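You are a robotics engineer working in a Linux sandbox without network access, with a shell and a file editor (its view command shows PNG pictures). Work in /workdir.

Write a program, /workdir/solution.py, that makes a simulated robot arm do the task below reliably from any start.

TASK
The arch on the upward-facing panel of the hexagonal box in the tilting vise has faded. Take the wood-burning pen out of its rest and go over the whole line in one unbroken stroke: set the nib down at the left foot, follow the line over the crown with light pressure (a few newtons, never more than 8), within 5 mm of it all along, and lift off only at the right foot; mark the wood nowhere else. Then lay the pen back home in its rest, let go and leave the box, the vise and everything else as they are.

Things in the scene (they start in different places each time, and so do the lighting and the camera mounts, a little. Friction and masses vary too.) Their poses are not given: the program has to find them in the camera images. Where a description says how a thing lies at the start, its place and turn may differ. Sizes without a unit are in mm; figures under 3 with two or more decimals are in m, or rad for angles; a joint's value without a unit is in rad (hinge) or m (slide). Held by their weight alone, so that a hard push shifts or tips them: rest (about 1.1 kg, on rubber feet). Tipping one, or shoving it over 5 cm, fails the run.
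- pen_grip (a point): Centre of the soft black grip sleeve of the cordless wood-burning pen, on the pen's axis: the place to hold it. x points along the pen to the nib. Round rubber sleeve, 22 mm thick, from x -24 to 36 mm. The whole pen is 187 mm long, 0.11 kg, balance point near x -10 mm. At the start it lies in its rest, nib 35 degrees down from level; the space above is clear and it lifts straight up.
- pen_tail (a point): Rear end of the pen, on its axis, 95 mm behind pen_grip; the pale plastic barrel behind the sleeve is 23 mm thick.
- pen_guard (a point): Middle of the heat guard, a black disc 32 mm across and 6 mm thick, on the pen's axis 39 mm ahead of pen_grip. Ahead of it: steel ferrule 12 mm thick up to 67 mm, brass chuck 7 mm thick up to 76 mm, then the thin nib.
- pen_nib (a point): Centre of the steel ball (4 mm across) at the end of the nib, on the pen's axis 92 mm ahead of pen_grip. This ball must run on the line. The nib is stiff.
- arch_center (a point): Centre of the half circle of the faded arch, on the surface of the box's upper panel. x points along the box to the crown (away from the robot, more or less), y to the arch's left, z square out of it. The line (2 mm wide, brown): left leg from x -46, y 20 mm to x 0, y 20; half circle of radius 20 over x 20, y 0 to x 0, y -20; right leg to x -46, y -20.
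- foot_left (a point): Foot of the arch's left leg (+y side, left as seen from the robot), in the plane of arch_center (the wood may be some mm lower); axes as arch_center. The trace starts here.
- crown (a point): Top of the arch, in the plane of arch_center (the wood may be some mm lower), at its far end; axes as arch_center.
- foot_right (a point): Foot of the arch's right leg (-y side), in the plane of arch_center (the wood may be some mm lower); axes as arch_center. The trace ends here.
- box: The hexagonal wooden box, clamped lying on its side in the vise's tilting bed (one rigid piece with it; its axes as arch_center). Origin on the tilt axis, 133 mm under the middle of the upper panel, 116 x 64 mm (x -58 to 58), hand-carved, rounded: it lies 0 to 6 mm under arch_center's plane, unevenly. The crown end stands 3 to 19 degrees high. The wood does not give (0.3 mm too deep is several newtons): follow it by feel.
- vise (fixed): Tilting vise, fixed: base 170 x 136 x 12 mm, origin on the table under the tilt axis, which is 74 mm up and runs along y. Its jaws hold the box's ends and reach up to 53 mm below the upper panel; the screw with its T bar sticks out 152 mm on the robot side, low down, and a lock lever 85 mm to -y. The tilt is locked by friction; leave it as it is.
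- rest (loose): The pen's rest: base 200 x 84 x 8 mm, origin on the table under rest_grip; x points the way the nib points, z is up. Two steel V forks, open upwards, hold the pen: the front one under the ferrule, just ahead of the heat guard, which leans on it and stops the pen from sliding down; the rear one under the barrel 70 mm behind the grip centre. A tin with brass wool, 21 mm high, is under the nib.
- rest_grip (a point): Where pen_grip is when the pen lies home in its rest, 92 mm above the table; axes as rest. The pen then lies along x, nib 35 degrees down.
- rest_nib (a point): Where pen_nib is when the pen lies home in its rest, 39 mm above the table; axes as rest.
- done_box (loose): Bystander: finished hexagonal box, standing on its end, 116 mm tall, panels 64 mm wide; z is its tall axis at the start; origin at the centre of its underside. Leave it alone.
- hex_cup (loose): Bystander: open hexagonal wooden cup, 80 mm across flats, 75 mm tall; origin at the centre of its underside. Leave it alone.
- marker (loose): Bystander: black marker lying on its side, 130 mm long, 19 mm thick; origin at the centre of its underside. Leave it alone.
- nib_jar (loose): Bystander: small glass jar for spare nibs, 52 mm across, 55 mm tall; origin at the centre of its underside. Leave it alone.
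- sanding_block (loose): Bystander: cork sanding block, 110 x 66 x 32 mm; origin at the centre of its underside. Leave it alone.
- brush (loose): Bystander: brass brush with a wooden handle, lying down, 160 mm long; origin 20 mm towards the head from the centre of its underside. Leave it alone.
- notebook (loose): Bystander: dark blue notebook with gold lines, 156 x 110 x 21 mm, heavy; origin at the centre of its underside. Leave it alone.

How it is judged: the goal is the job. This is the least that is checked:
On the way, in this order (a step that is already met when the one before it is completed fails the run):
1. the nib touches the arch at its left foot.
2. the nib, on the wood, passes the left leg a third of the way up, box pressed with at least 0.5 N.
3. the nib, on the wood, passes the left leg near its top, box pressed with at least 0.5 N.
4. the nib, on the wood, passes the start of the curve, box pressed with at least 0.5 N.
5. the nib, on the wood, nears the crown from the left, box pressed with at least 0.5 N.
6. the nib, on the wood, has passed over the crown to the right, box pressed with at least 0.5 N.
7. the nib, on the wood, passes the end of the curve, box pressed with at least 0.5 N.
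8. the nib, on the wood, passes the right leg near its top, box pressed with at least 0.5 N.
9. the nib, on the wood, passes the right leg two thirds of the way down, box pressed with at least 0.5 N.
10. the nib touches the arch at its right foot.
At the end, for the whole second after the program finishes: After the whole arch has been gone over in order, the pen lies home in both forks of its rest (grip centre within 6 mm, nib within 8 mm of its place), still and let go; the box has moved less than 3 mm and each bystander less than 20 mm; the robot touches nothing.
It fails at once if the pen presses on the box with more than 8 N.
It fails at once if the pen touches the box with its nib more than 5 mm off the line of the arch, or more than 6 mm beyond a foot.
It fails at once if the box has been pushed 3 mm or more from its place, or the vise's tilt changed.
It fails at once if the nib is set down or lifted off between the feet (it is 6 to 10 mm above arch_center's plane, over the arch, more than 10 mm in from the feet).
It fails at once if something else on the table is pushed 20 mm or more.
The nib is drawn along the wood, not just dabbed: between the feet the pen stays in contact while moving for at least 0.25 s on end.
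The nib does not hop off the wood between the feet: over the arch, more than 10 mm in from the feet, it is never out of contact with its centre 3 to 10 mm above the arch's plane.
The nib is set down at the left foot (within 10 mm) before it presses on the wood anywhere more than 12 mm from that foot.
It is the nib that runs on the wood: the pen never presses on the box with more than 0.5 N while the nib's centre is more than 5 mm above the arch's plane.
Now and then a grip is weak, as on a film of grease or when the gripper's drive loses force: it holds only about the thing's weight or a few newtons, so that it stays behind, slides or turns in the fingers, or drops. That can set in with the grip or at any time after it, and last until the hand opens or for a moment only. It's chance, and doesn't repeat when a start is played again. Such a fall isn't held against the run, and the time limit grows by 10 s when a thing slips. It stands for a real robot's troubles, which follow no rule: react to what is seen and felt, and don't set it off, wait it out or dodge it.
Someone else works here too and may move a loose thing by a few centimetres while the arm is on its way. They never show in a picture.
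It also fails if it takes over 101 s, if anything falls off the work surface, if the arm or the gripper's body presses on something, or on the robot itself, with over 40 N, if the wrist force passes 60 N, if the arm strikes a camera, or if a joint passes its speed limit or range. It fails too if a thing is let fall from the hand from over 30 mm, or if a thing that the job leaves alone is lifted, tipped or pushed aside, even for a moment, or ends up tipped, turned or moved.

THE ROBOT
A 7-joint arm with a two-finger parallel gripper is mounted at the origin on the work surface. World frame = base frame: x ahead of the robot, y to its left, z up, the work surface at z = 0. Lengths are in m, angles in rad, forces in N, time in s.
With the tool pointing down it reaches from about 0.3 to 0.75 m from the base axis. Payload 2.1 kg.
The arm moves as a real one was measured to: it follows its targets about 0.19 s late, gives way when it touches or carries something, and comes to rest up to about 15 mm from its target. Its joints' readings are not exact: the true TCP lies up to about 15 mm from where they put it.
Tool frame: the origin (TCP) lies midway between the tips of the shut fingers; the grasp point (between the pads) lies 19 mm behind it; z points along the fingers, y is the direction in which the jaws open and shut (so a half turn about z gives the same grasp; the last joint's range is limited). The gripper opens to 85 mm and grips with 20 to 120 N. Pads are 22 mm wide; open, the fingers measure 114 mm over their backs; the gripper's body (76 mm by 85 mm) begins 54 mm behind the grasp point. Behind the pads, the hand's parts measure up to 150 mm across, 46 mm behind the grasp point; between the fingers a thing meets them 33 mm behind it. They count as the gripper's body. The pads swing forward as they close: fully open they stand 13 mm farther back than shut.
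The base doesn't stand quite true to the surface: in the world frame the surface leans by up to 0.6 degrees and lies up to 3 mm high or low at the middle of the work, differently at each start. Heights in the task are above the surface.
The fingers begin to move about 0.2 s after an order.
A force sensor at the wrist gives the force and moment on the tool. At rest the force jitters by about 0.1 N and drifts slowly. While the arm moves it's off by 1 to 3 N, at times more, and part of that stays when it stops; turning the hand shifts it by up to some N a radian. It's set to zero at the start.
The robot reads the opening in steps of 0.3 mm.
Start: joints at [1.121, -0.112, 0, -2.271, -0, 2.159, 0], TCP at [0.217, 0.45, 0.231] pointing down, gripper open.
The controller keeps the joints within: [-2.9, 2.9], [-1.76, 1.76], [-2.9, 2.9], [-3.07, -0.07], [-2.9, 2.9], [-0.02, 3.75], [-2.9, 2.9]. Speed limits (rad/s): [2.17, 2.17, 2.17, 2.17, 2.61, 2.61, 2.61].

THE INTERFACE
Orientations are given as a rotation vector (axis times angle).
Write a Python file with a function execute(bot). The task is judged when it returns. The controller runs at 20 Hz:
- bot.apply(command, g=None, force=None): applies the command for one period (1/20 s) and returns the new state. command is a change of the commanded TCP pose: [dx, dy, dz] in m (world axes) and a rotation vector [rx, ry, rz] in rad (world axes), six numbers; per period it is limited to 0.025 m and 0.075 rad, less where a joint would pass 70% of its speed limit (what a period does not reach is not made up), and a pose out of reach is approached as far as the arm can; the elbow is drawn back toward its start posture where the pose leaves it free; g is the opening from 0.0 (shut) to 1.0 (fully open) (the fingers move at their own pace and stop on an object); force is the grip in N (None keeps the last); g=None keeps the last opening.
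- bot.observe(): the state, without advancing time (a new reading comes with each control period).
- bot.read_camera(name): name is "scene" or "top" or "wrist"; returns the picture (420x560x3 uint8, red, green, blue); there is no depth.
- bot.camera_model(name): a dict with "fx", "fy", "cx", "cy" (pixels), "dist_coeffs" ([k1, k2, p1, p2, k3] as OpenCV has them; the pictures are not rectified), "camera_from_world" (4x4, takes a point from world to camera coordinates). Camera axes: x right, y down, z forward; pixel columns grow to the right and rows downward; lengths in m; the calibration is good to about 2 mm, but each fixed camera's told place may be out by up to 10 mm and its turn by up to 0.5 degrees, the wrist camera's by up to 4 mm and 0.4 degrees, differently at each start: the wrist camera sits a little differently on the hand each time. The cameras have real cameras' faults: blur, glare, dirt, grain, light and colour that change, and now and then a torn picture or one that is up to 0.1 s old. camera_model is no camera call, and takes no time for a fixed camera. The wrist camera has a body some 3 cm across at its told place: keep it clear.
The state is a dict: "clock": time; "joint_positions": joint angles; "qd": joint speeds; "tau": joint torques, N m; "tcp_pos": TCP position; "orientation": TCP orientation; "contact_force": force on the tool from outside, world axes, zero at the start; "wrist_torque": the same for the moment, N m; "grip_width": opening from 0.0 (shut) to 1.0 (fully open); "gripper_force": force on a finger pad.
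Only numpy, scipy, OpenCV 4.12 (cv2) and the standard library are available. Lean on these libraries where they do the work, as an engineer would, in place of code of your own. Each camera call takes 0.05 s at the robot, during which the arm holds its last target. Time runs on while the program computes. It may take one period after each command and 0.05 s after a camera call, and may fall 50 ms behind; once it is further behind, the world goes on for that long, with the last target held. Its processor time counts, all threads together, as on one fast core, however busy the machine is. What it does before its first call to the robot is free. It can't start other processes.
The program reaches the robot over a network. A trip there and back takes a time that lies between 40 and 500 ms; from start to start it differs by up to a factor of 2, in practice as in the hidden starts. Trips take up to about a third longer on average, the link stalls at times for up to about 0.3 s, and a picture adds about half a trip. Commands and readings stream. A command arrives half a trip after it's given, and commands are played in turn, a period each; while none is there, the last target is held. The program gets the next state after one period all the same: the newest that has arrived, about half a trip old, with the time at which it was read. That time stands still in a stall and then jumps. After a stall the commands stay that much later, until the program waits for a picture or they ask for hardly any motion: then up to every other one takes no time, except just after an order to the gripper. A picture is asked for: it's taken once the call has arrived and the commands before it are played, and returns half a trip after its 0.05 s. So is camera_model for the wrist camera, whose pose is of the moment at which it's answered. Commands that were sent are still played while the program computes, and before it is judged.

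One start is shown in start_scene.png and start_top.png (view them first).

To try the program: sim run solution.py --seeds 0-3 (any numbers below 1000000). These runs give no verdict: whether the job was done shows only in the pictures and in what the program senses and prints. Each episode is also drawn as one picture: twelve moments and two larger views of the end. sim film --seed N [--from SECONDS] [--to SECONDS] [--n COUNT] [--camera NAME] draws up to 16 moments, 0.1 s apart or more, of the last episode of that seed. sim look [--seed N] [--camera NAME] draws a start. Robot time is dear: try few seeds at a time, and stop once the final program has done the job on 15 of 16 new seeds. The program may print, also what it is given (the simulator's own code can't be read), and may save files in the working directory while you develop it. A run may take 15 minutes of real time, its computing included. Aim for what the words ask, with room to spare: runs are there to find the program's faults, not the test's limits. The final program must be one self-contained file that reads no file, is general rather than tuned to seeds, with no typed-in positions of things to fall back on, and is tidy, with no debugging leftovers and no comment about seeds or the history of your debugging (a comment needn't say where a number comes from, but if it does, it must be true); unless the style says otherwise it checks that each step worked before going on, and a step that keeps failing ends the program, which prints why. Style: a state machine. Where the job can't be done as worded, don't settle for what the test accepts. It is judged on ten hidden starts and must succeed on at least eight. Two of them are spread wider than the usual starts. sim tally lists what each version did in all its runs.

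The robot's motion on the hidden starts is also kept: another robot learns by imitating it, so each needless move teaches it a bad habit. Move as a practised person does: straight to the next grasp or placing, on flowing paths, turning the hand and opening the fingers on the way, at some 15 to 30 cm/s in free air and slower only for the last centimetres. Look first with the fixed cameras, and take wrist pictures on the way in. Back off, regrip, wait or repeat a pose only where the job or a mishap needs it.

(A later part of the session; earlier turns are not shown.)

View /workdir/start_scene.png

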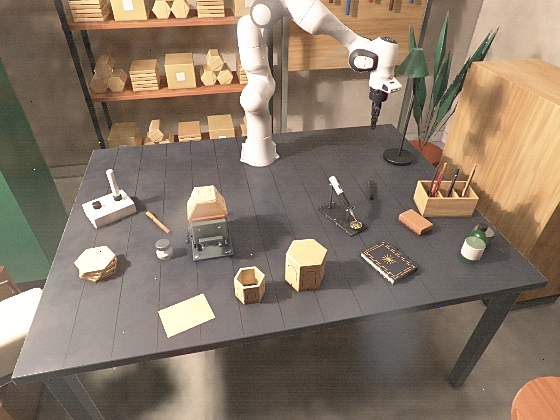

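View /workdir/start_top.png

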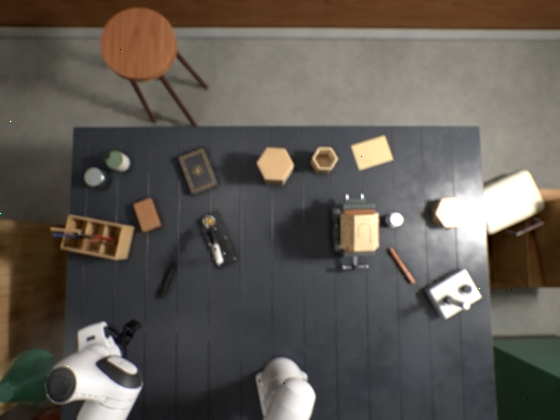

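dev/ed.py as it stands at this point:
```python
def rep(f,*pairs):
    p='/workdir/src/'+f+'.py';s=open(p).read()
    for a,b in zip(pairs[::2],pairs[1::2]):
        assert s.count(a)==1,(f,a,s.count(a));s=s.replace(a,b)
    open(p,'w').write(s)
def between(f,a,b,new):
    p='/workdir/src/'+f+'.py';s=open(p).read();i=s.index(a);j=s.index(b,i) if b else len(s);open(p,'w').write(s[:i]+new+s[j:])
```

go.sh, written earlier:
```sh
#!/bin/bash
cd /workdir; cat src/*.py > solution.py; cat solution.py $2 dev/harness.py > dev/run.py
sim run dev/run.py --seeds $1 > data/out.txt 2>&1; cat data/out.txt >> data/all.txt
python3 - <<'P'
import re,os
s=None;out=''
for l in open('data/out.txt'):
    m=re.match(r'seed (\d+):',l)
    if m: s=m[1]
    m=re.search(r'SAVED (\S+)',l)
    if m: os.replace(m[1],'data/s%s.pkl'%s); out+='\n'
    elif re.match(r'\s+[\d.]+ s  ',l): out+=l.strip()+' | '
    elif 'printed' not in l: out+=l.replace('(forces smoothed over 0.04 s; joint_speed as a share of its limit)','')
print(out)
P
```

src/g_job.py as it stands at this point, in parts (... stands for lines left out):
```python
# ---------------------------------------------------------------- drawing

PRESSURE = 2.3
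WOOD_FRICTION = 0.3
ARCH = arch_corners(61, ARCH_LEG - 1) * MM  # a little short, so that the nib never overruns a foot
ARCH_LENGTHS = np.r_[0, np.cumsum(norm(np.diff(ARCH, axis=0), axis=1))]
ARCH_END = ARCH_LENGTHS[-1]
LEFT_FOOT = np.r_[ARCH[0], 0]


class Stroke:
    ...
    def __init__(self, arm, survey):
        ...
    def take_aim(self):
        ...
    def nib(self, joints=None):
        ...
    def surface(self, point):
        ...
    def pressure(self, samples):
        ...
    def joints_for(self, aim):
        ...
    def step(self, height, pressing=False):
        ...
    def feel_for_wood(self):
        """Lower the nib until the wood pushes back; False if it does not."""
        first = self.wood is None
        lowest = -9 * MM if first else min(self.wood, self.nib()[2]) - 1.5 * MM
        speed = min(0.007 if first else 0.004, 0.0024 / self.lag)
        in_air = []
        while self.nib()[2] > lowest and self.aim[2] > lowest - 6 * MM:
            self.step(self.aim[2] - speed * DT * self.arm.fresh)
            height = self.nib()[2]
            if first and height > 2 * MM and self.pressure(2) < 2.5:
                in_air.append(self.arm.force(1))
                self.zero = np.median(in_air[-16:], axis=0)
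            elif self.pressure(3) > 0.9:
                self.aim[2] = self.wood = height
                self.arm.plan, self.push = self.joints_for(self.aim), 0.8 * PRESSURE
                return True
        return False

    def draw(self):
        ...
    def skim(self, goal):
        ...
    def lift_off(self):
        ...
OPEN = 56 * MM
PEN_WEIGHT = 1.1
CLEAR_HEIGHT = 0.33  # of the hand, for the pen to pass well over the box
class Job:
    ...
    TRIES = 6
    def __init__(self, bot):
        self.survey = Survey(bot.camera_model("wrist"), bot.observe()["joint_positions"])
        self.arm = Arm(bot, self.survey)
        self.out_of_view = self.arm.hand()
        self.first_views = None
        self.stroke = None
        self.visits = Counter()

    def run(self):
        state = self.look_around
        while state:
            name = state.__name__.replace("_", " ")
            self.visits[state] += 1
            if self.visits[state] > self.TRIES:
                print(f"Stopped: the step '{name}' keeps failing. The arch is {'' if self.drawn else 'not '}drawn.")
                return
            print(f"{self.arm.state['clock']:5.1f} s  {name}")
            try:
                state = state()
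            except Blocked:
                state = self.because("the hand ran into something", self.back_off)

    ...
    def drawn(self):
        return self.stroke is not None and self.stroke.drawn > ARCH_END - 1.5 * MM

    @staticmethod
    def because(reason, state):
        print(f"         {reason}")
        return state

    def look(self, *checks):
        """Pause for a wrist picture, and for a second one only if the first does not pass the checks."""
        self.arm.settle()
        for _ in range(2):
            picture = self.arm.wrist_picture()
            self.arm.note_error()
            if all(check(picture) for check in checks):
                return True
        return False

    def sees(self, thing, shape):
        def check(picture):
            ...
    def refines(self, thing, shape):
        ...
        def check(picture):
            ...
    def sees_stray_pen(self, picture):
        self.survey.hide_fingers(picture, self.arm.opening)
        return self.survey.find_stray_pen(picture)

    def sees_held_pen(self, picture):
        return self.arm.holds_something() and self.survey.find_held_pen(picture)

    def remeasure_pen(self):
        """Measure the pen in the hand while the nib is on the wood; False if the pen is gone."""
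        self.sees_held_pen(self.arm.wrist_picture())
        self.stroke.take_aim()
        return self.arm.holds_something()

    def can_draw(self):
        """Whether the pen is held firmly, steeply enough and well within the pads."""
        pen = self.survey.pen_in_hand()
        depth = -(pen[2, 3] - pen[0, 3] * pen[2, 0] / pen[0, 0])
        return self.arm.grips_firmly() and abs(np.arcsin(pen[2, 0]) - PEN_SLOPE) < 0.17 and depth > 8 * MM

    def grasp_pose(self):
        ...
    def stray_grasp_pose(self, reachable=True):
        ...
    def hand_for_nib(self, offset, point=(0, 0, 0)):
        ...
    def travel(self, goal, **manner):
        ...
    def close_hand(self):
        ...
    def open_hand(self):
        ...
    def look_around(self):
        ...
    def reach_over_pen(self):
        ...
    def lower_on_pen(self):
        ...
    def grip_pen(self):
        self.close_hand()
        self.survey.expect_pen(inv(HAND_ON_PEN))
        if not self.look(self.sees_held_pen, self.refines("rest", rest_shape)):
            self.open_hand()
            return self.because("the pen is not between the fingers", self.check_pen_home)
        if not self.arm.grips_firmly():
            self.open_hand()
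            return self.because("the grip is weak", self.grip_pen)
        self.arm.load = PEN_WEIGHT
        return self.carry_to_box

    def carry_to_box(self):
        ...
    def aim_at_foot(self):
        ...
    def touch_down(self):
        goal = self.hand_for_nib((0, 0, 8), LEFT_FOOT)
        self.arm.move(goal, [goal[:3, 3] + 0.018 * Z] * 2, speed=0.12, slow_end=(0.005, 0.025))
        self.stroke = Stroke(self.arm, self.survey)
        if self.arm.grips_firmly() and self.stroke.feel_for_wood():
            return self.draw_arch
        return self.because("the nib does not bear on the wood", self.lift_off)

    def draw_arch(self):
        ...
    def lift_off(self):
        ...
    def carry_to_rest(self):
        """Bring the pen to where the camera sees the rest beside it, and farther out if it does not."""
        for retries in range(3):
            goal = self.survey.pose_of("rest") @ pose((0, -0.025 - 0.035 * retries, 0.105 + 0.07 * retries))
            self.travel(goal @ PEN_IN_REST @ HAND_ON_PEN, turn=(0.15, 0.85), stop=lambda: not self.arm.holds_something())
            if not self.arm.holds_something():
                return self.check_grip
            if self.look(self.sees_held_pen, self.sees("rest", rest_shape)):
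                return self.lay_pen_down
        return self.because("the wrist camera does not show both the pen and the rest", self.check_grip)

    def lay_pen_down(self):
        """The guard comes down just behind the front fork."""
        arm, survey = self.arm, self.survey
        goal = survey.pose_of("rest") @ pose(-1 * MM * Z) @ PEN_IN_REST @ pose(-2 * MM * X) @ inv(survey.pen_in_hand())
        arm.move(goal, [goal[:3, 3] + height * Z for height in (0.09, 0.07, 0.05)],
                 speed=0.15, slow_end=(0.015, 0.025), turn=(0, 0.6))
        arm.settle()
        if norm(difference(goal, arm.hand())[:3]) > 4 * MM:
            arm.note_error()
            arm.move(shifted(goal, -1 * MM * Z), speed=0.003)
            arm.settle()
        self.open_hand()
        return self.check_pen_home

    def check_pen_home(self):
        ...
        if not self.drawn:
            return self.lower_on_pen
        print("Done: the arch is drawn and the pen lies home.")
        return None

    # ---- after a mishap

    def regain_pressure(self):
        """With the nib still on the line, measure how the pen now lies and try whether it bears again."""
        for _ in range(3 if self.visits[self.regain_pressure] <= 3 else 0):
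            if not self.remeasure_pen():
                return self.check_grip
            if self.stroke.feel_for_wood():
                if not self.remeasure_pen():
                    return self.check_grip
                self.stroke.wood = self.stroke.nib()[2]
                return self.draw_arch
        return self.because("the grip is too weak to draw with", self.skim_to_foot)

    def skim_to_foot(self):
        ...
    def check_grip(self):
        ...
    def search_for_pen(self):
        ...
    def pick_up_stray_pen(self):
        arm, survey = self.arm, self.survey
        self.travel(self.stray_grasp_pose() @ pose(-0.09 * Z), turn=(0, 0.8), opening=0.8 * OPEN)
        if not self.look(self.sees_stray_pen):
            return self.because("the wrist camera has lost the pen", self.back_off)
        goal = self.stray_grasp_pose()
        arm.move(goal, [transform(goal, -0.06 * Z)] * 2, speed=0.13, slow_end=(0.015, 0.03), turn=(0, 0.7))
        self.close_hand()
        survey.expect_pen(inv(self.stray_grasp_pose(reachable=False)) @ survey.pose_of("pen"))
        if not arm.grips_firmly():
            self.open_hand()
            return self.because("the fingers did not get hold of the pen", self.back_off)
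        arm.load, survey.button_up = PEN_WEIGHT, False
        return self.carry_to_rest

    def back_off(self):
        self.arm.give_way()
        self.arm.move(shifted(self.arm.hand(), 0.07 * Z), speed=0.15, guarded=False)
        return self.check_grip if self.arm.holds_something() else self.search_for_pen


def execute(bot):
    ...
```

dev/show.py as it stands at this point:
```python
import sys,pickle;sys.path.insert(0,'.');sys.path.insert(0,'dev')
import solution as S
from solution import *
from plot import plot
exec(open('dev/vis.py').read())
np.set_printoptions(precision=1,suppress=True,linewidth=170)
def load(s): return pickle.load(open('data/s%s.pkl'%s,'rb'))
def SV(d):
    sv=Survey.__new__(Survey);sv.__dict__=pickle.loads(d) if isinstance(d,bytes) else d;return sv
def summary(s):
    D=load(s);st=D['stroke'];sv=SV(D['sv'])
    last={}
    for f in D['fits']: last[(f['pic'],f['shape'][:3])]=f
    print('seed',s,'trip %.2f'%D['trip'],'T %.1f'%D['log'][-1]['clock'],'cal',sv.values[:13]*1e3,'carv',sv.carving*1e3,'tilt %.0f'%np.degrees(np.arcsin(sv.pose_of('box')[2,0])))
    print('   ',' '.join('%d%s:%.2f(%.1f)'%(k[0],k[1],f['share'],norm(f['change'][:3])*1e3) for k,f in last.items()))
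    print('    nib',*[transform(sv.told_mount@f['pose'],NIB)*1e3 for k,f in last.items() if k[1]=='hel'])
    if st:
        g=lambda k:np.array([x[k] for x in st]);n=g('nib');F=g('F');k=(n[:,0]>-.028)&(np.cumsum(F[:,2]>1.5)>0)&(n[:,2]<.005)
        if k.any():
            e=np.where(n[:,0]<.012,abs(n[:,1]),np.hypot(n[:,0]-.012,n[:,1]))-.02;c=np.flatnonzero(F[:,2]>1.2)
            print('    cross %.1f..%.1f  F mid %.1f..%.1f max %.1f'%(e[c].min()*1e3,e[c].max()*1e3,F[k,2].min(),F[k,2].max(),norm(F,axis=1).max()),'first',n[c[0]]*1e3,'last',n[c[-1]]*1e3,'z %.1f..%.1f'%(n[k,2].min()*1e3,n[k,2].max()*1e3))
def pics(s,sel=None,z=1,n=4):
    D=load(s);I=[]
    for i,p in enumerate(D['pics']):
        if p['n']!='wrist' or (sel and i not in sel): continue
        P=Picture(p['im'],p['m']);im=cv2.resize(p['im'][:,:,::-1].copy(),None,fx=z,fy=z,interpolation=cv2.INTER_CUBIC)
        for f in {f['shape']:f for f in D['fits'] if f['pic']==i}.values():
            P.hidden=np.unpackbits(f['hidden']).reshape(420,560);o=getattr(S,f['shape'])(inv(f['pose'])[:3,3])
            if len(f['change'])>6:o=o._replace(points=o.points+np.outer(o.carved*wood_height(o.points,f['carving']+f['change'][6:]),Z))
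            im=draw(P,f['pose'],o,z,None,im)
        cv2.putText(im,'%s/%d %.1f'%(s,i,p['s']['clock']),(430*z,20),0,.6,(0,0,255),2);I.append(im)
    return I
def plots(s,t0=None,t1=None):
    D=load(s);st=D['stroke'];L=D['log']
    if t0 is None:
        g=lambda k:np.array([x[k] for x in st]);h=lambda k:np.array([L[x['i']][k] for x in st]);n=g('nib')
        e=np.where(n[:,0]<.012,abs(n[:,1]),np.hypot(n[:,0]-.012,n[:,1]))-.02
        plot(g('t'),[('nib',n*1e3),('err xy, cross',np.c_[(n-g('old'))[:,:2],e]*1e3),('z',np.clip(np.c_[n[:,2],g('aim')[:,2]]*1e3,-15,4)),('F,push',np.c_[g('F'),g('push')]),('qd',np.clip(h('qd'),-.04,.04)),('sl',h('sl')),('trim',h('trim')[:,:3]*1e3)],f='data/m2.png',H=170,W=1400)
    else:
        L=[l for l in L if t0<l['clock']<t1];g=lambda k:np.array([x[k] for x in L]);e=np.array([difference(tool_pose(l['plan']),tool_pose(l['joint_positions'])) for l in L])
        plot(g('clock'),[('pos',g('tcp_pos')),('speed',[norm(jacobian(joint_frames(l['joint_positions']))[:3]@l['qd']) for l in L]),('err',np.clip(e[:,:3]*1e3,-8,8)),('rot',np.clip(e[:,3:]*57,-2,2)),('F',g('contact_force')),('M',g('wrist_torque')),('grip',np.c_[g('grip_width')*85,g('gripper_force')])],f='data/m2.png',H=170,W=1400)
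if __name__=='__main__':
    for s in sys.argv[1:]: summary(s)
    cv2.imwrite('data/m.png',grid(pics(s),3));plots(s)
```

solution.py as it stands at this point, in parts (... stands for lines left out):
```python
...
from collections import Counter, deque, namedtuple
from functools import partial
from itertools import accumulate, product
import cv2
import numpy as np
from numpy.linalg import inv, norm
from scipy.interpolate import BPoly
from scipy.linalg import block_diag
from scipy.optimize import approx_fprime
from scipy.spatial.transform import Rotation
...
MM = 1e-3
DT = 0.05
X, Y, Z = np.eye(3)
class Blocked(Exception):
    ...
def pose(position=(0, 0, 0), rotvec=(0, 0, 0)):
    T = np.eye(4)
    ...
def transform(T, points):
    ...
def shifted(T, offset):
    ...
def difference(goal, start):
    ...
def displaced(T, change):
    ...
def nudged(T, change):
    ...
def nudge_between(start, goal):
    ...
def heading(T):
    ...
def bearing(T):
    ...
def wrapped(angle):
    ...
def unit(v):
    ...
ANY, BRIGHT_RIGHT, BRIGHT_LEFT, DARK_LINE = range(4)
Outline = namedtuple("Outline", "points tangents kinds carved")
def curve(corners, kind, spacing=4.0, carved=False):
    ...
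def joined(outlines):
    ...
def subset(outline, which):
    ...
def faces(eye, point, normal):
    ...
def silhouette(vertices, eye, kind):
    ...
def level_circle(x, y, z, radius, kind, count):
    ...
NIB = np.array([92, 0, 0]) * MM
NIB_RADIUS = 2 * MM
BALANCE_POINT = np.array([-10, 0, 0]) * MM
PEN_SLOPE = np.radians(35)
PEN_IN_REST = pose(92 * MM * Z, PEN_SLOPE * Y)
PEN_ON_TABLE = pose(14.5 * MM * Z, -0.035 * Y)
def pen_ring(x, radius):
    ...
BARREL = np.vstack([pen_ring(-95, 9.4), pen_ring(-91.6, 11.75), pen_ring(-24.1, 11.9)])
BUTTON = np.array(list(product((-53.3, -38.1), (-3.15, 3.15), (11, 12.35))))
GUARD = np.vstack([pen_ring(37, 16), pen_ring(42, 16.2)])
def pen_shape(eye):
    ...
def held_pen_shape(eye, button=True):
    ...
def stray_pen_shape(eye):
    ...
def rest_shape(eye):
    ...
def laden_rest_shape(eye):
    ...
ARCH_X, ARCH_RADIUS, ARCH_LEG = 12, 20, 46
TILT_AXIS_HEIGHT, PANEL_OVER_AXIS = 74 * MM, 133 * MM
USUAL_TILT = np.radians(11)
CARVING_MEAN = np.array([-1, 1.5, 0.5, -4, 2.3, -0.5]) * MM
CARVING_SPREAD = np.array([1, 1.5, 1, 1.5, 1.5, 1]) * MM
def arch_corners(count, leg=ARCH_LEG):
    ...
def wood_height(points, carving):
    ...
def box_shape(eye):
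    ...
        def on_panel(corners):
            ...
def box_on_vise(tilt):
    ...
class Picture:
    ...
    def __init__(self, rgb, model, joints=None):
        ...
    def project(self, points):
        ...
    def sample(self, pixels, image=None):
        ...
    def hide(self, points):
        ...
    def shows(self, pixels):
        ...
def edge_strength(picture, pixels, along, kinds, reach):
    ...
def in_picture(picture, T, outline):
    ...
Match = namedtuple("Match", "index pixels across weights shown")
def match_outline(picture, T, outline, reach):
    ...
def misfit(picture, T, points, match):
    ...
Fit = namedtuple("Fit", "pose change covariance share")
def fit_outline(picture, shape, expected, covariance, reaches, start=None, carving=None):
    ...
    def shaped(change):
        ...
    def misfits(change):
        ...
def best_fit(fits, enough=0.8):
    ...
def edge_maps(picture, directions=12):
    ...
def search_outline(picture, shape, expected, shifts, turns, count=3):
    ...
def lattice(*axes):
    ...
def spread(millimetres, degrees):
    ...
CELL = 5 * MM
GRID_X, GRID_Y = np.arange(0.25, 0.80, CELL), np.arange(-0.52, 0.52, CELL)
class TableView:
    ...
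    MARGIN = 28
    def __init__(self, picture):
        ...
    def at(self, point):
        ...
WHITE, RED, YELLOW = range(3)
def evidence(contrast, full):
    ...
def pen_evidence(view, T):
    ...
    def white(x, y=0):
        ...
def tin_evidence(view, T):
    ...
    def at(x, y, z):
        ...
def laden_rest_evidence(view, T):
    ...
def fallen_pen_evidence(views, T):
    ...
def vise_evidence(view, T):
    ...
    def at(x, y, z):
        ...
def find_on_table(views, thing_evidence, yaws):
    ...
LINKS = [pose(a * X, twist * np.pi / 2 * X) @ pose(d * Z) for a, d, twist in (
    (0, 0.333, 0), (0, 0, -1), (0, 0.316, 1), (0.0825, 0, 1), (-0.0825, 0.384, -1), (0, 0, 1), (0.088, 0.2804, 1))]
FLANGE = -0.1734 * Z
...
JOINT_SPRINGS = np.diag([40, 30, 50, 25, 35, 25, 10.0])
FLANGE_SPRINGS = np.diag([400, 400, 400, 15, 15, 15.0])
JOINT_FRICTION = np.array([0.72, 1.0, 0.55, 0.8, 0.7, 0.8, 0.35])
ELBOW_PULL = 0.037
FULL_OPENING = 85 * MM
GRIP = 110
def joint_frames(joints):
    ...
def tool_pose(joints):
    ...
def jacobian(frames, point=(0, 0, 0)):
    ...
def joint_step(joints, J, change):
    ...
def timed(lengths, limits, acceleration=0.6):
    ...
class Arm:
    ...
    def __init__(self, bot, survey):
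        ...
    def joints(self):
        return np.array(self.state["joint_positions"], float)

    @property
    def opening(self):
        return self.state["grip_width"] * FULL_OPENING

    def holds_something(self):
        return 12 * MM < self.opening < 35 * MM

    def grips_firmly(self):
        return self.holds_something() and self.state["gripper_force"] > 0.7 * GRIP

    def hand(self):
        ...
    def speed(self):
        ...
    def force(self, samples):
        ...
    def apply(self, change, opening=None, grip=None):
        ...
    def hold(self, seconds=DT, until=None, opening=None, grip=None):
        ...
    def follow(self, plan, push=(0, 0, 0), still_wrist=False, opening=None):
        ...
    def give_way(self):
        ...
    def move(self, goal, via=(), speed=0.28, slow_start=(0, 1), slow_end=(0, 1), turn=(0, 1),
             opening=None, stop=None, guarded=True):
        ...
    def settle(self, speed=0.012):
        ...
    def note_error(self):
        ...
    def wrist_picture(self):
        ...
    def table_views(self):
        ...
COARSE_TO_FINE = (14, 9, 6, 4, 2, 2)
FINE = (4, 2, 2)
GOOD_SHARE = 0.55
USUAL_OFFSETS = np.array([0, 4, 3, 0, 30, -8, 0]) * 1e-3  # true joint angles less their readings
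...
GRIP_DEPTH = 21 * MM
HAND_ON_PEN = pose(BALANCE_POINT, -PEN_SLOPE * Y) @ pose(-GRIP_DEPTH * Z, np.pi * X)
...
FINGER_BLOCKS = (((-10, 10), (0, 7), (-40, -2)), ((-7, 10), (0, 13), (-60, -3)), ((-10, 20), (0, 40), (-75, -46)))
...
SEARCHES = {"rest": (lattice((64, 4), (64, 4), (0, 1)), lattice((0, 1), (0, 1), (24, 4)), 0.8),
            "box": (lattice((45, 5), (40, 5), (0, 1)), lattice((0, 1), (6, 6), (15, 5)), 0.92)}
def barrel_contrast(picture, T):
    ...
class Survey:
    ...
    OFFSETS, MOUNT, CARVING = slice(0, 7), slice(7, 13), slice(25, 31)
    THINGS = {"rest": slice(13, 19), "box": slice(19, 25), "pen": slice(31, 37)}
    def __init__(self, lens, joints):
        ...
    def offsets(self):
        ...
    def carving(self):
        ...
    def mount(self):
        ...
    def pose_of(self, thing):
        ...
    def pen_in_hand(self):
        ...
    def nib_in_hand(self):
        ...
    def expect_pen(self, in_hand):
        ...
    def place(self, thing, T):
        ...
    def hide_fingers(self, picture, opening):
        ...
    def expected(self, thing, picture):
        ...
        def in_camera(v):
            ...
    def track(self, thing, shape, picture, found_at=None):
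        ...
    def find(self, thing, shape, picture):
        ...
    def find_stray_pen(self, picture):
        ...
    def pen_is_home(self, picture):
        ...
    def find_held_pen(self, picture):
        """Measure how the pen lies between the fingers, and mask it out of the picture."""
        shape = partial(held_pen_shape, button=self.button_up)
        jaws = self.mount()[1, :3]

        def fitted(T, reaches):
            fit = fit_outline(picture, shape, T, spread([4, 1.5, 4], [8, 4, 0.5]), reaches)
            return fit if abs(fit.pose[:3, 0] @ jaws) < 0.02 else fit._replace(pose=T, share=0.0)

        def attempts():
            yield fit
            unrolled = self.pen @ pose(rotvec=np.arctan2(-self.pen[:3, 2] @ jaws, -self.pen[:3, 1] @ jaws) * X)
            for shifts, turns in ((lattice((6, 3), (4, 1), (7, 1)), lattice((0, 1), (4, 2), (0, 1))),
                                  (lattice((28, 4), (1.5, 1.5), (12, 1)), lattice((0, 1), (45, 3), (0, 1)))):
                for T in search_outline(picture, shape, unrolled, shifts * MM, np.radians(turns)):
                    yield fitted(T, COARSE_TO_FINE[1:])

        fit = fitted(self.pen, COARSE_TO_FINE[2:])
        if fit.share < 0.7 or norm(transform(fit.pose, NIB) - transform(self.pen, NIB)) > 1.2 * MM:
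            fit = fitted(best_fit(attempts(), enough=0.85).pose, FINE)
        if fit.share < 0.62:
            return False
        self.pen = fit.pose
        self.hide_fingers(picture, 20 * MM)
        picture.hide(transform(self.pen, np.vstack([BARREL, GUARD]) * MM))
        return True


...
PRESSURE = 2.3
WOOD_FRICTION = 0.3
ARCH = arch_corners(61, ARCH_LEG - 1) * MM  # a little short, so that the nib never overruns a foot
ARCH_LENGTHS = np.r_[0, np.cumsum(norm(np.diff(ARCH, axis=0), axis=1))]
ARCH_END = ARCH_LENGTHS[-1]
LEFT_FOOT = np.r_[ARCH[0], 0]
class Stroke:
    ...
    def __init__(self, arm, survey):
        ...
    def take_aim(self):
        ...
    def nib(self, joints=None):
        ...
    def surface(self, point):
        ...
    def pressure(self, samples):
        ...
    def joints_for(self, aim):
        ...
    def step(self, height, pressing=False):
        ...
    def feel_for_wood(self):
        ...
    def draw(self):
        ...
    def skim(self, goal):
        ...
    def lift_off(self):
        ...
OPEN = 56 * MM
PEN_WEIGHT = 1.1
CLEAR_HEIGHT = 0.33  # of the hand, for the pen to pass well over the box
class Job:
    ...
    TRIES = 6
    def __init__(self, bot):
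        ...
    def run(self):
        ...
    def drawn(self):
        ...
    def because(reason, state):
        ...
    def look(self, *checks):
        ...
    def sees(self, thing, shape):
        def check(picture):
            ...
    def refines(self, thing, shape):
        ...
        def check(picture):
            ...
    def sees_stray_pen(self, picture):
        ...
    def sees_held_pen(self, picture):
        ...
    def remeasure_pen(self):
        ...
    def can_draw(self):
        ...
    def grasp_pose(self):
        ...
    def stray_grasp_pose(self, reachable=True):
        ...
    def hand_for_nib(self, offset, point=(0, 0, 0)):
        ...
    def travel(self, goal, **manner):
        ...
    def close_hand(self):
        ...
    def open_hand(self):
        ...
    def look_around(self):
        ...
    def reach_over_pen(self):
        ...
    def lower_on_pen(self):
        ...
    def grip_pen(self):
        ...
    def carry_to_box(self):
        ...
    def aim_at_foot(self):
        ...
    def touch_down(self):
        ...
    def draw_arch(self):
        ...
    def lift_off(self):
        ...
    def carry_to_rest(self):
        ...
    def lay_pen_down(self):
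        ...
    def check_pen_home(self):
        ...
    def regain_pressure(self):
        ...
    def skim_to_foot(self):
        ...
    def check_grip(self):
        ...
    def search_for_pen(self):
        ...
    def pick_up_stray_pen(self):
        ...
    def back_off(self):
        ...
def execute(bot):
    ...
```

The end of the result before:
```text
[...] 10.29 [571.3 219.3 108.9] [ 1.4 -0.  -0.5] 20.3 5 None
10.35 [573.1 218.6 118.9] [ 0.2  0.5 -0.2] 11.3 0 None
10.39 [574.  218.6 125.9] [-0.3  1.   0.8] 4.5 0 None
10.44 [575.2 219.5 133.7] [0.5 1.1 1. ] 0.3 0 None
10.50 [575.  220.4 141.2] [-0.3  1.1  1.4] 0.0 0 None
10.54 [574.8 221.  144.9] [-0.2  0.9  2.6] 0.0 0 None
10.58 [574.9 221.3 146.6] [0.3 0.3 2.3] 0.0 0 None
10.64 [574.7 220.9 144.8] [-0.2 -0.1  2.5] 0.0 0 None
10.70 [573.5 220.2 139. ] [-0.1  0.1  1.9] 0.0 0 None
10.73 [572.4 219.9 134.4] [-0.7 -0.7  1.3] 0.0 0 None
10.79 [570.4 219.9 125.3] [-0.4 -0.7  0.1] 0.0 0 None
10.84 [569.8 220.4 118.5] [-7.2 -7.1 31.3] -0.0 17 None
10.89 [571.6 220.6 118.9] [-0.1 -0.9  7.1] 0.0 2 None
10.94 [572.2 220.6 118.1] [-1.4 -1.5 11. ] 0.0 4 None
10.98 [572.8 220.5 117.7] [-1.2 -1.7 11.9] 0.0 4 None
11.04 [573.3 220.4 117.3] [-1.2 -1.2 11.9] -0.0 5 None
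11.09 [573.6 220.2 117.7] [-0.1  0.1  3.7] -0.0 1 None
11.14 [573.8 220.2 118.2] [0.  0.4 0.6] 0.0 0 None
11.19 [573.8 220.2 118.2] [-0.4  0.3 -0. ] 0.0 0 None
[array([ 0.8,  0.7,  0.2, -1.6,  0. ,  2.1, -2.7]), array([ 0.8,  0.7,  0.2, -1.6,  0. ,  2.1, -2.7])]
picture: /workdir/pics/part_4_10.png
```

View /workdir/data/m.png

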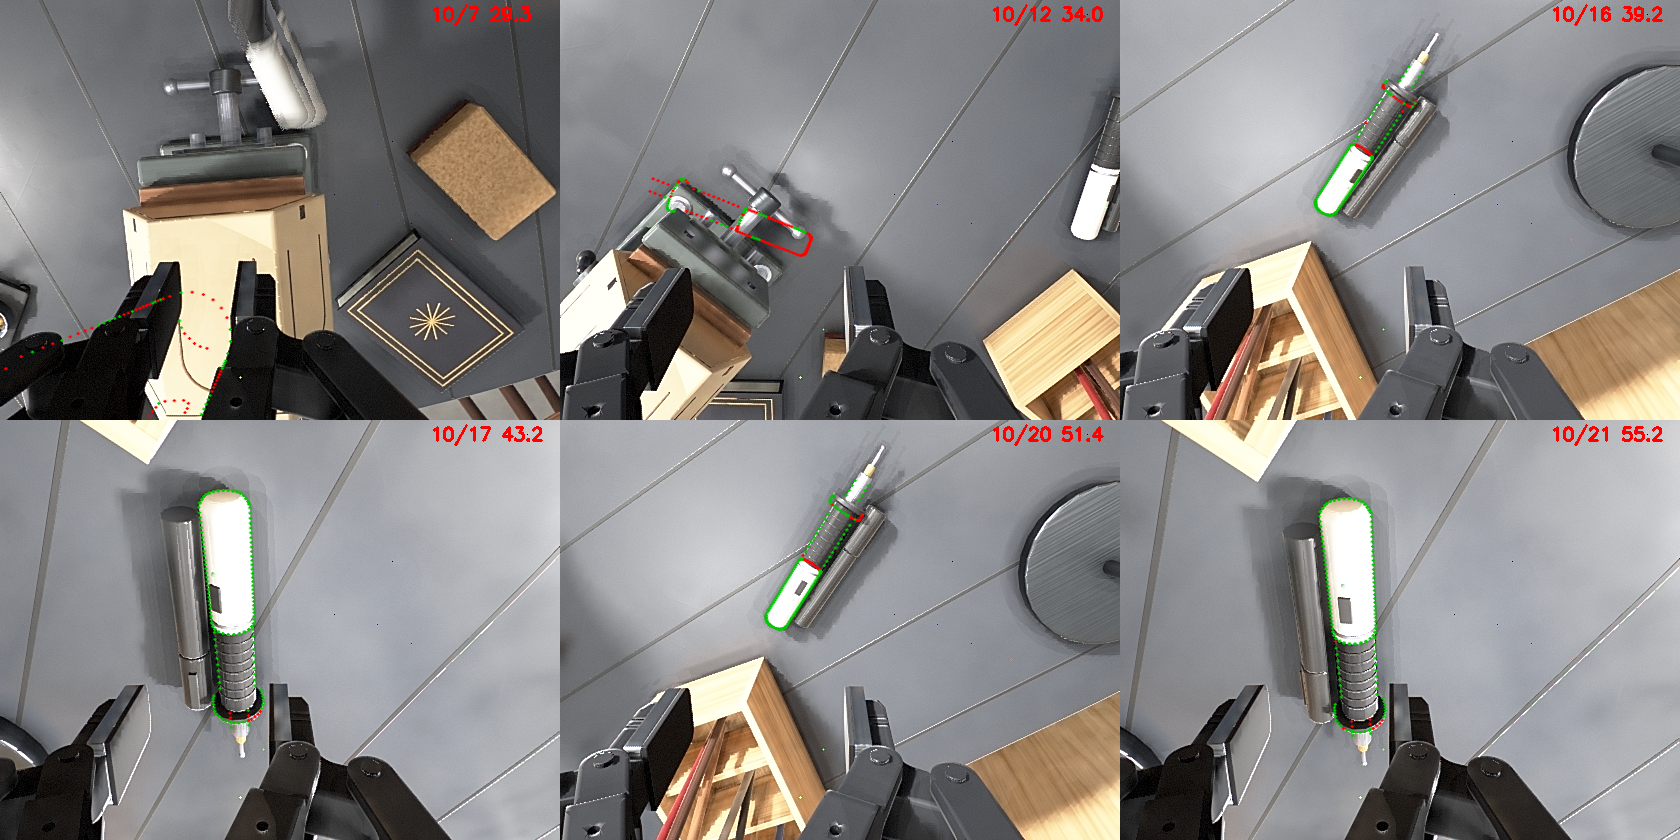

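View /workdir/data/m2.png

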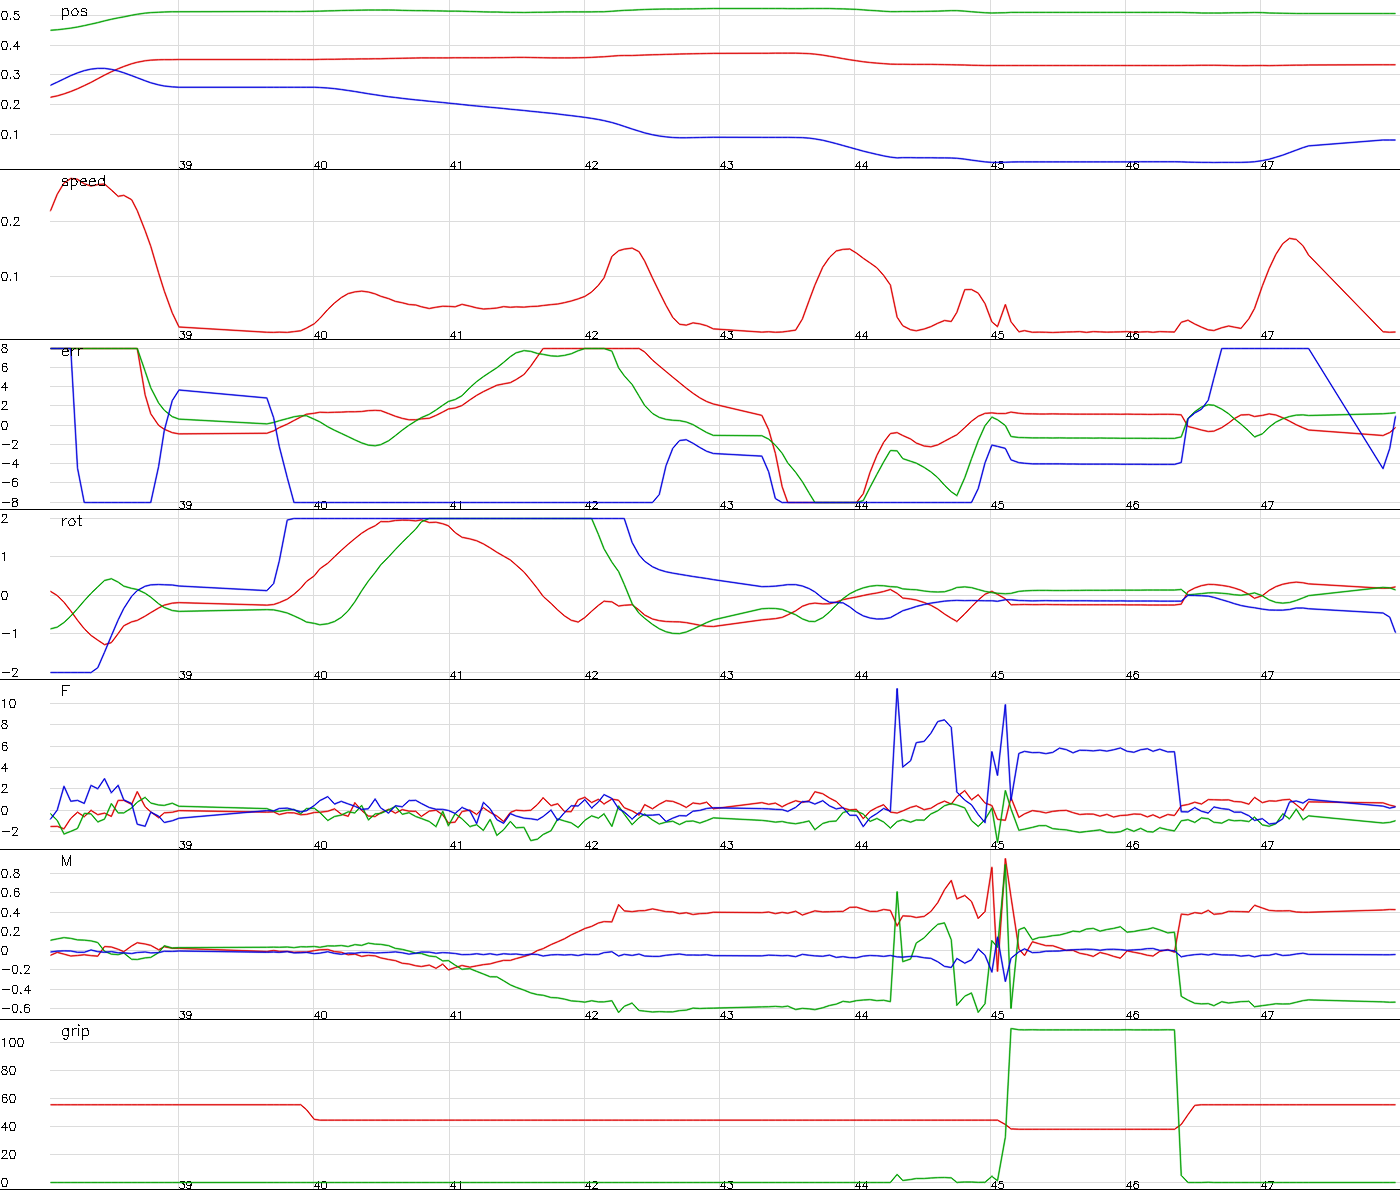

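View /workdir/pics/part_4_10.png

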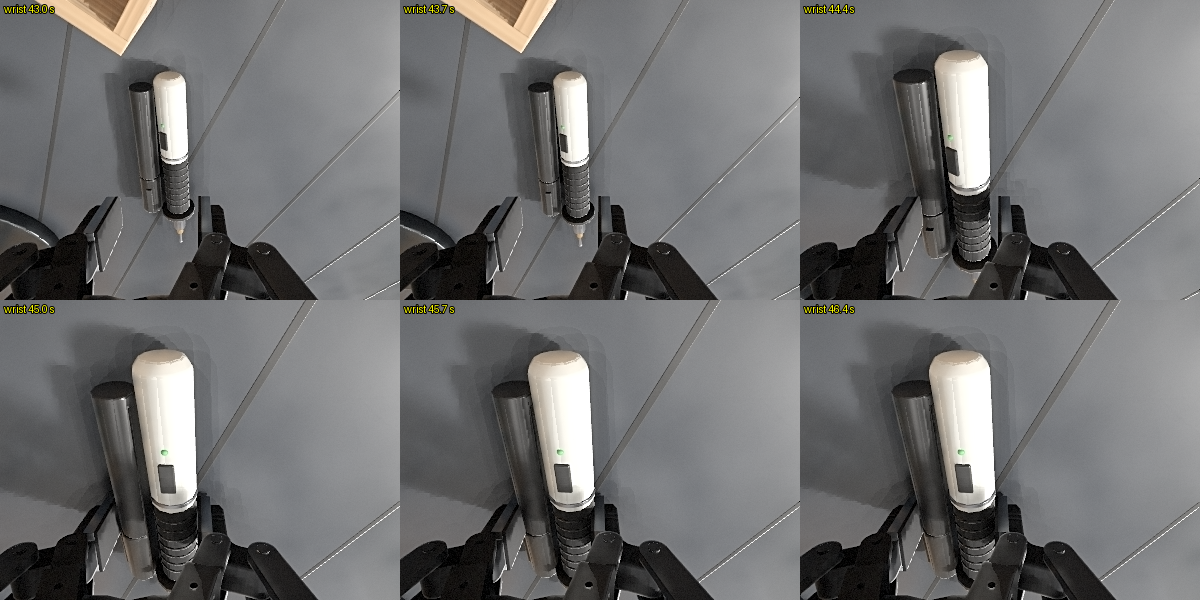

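```bash
cd /workdir; python3 - <<'E'
import sys;sys.path.insert(0,'dev')
from ed import *
between('f_survey','        if fit.share < 0.62:',None,'''        found = fit.share > 0.62
        if found:
            self.pen = fit.pose
        self.hide_fingers(picture, 20 * MM)
        picture.hide(transform(self.pen, np.vstack([BARREL, GUARD]) * MM))
        return found


''')
rep('g_job','ARCH_LEG - 1)','ARCH_LEG - 1.5)','lowest = -9 * MM','lowest = -9.5 * MM','height > 2 * MM and','height > 0.5 * MM and','(0, 0, 8), LEFT_FOOT','(0, 0, 7), LEFT_FOOT',
'''        if not self.arm.grips_firmly():
            self.open_hand()
            return self.because("the grip is weak", self.grip_pen)
        self.arm.load = PEN_WEIGHT
        return self.carry_to_box
''','''        firm = self.arm.grips_firmly()
        self.regripping = not firm and not self.regripping
        if self.regripping:
            self.open_hand()
            return self.because("the grip is weak", self.grip_pen)
        self.arm.load = PEN_WEIGHT
        return self.carry_to_box if firm else self.because("the grip is still weak", self.lift_with_care)
''','        self.stroke = None\n','        self.stroke = None\n        self.regripping = False\n',
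'''        arm.move(goal, [goal[:3, 3] + height * Z for height in (0.09, 0.07, 0.05)],
                 speed=0.15, slow_end=(0.015, 0.025), turn=(0, 0.6))
        arm.settle()
        if norm(difference(goal, arm.hand())[:3]) > 4 * MM:
            arm.note_error()
            arm.move(shifted(goal, -1 * MM * Z), speed=0.003)
''','''        height = max(difference(arm.hand(), goal)[2], 0)
        arm.move(goal, [goal[:3, 3] + part * height * Z for part in (0.85, 0.65, 0.45)],
                 speed=0.15, slow_end=(0.015, 0.025), turn=(0, 0.6), stop=arm.is_empty)
        arm.settle()
        if not arm.is_empty() and norm(difference(goal, arm.hand())[:3]) > 4 * MM:
            arm.note_error()
            arm.move(shifted(goal, -1 * MM * Z), speed=0.003)
''',
'''            if self.look(self.sees_held_pen, self.sees("rest", rest_shape)):
                return self.lay_pen_down
        return self.because("the wrist camera does not show both the pen and the rest", self.check_grip)
''','''            # If glare hides the pen from two places, it is taken to lie as it was last seen.
            if self.look(lambda picture: self.sees_held_pen(picture) or retries, self.sees("rest", rest_shape)):
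                return self.lay_pen_down
        return self.give_up("the wrist camera does not show the rest")
''',
'''                print(f"Stopped: the step '{name}' keeps failing. The arch is {'' if self.drawn else 'not '}drawn.")
                return
''','''                return self.give_up(f"the step '{name}' keeps failing")
''','    def look(self','''    def give_up(self, reason):
        print(f"Stopped: {reason}. The arch is {'drawn' if self.drawn else 'not drawn'}.")

    def look(self''',
'''        if not arm.grips_firmly():
            self.open_hand()
''','''        if arm.opening > 28 * MM:
            self.open_hand()
            arm.move(goal @ pose(-0.1 * Z))
            return self.give_up("the pen lies against something that must be left alone")
        if arm.is_empty():
            self.open_hand()
''')
between('g_job','    def remeasure_pen','    def can_draw','''    def remeasure_pen(self):
        """Measure the pen in the hand while the nib is on the wood; False if it is not seen."""
        seen = self.sees_held_pen(self.arm.wrist_picture())
        self.stroke.take_aim()
        return seen

''')
between('g_job','    def regain_pressure','        away = ','''    def lift_with_care(self):
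        """Lift slowly and no farther than the forks can catch the pen, to see what the grip holds."""
        self.arm.move(shifted(self.arm.hand(), 0.03 * Z), speed=0.04, stop=self.arm.is_empty)
        self.arm.settle()
        return self.check_grip

    def regain_pressure(self):
        """With the nib still on the line, measure how the pen now lies and try whether it bears again."""
        for _ in range(3 if self.visits[self.regain_pressure] <= 3 else 0):
            if self.remeasure_pen() and self.stroke.feel_for_wood() and self.remeasure_pen():
                self.stroke.wood = self.stroke.nib()[2]
                return self.draw_arch
        return self.because("the grip is too weak to draw with", self.skim_to_foot)

    def skim_to_foot(self):
        """The nib may leave the wood only at a foot. The arch is then drawn anew with a fresh grip."""
        stroke = self.stroke
        stroke.push = 0.0
        foot = 0.0 if stroke.along < 0.4 * ARCH_END else ARCH_END
        for place in np.linspace(stroke.along, foot, 2 + int(abs(foot - stroke.along) / (18 * MM)))[1:]:
            if self.arm.is_empty():
                return self.back_off
            self.remeasure_pen()
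            stroke.skim(place)
        return self.lift_off

    def check_grip(self):
        if not self.arm.is_empty() and self.look(self.sees_held_pen) and self.can_draw() and not self.drawn:
            return self.carry_to_box
        if self.arm.is_empty():
            self.arm.load = 0.0
            return self.because("the pen is not in the fingers", self.search_for_pen)
''')
p='src/g_job.py';s=open(p).read()
s=s.replace('stop=lambda: not self.arm.holds_something()','stop=self.arm.is_empty').replace('not self.arm.holds_something()','self.arm.is_empty()').replace('return self.check_grip if self.arm.holds_something() else self.search_for_pen','return self.check_grip').replace('self.arm.holds_something()','not self.arm.is_empty()')
open(p,'w').write(s)
rep('e_arm','''    def holds_something(self):
        return 12 * MM''','''    def is_empty(self):
        return not 12 * MM''','self.holds_something()','not self.is_empty()')
E
sed -i "s/for k,f in last.items() if k\[1\]=='hel'\])/for k,f in last.items() if k[1]=='hel'][:16])/" dev/show.py
echo '[["draw_arch",12,21.85,0.8],["draw_arch",15,21.85,99]]' > dev/inj.json
for s in 10 11; do dev/go.sh $s dev/inj.py; done;  python3 dev/show.py 11 10; python3 -c "
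import sys;sys.path.insert(0,'dev')
from show import *
for s in (10,11): print([round(l['gripper_force']) for l in load(s)['log'][::5] if 28<l['clock']<40])
plots(10);cv2.imwrite('data/m.png',cv2.imread('data/m2.png')[:680]);plots(11);cv2.imwrite('data/m.png',np.vstack([cv2.imread('data/m.png'),cv2.imread('data/m2.png')[:680]]))"
```

View /workdir/data/m.png

```text
seed 10: ran (94.07 s, 2.67 s of it while the program computed)
  peaks : {'wrist_N': 8.01, 'joint_speed': 0.62}
0.1 look around | 0.5 reach over pen |     INJ ['draw_arch', 12, 21.85, 0.8]
4.7 lower on pen | 7.4 grip pen | 8.6 carry to box | 11.4 aim at foot | 13.4 touch down | 16.4 draw arch |              the pen has given way in the fingers
28.9 regain pressure |              the grip is too weak to draw with
30.2 skim to foot | 32.9 back off | 33.9 check grip |              the pen is not in the fingers
33.9 search for pen | 36.9 pick up stray pen | 42.3 carry to rest | 46.9 lay pen down | 49.6 check pen home | 51.3 lower on pen | 53.4 grip pen | 54.5 carry to box | 57.3 aim at foot | 59.2 touch down | 62.2 draw arch | 84.8 lift off | 85.3 carry to rest | 88.4 lay pen down | 91.2 check pen home |     Done: the arch is drawn and the pen lies home.

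seed 10 drawn, picture: /workdir/pics/film_34_10.png
1 run

seed 11: stopped at 71.32 s: the arm or the gripper's body pressed on something with over 40 N (gripper body on pen_c2) (71.32 s, 1.65 s of it while the program computed)
  peaks : {'wrist_N': 17.41, 'joint_speed': 0.71}
0.1 look around | 0.5 reach over pen |     INJ ['draw_arch', 15, 21.85, 99]
5.3 lower on pen | 7.8 grip pen | 8.9 carry to box | 11.5 aim at foot | 13.7 touch down | 16.8 draw arch |              the pen has given way in the fingers
32.3 regain pressure | 49.0 draw arch |              the pen has given way in the fingers
49.9 regain pressure | 51.7 draw arch | 59.5 lift off | 60.0 carry to rest | 63.5 lay pen down | 
seed 11 drawn, picture: /workdir/pics/film_35_11.png
1 run

seed 11 trip 0.11 T 71.2 cal [  0.    6.4   4.1   5.1  29.6 -11.2  -3.5  -0.1   0.4  -1.1  -0.5  -0.3  -0.5] carv [-0.8  1.2  0.4 -3.9  2.5 -0.4] tilt 8
    2lad:0.94(7.2) 3lad:0.89(1.8) 4hel:0.97(1.0) 4res:0.98(0.6) 5hel:0.93(0.2) 5box:0.94(1.0) 6hel:0.95(0.1) 6box:0.92(0.7) 7hel:0.84(0.1) 8hel:0.64(2.7) 9hel:0.98(2.5) 10hel:0.87(0.7) 11hel:0.88(0.7) 11res:0.95(0.7)
    nib [83.4 -0.1 38.5] [83.8 -0.2 38.1] [84.  -0.3 38. ] [101.4  -0.6 -26.4] [ 96.5  -0.5 -68. ] [ 38.   -0.3 -85.1] [ 40.   -0.5 -81.3] [ 38.9  -0.2 -87.1]
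    cross -4.7..12.8  F mid -0.6..3.5 max 18.1 first [-32.2  21.2  -4.2] last [-15.9 -32.8  60.1] z -5.2..4.9
seed 10 trip 0.12 T 92.4 cal [-0.2 10.6 -4.1  9.7 36.  -8.8 -6.8  0.5  0.4 -0.7  1.9  0.5 -0.9] carv [-1.   1.3  0.5 -4.2  2.5 -0.4] tilt 15
    2lad:0.96(5.4) 3lad:0.87(2.0) 4hel:0.91(0.0) 4res:1.00(1.2) 5hel:0.94(0.3) 5box:0.99(3.2) 6hel:0.95(0.1) 6box:0.94(0.8) 7hel:0.33(0.4) 8hel:0.41(1.1) 9hel:0.42(0.3) 10hel:0.43(0.7) 13str:0.81(4.3) 14str:0.95(2.4) 15hel:0.91(0.2) 15res:0.90(0.7) 16lad:0.86(0.5) 16pen:0.88(1.8) 16res:0.96(0.6) 17lad:0.80(0.6) 18hel:0.86(0.0) 18res:1.00(0.7) 19hel:0.91(0.1) 19box:0.99(0.2) 20hel:0.91(0.1) 20box:0.95(0.3) 21hel:0.90(0.0) 21res:0.87(0.7) 22lad:0.86(0.5) 22pen:0.83(1.0) 22res:0.93(0.7)
    nib [84.5  3.1 36.9] [84.4  3.4 37.3] [84.5  3.4 37.2] [116.    1.9 -18.3] [100.8   0.7  57.7] [101.3   1.8  58.8] [101.2   1.8  58.6] [97.6  5.1 17.1] [84.3  3.6 36.5] [84.4  3.8 36.6] [84.5  3.8 36.5] [84.5  3.7 36.3]
    cross -1.3..1.1  F mid 0.8..3.4 max 3.7 first [-32.1  20.7  -3.7] last [-32.6 -20.   -3.3] z -4.4..-0.8
[107, 108, 108, 108, 0, 0, 0, 0, 0, 0, 0, 0, 0, 0, 0, 0, 0, 0, 0, 0, 0, 0, 0, 0, 0, 0, 0, 0, 0, 0, 0, 0, 0, 0, 0]
[107, 108, 108, 108, 108, 108, 108, 108, 108, 108, 107, 107, 107, 107, 107, 107, 107, 1, 1, 1, 1, 1, 1, 1, 1, 1, 1, 1, 1, 1, 1, 1, 1, 1, 1, 1, 1, 1, 1, 1, 1, 1, 1, 1, 1, 1]
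```

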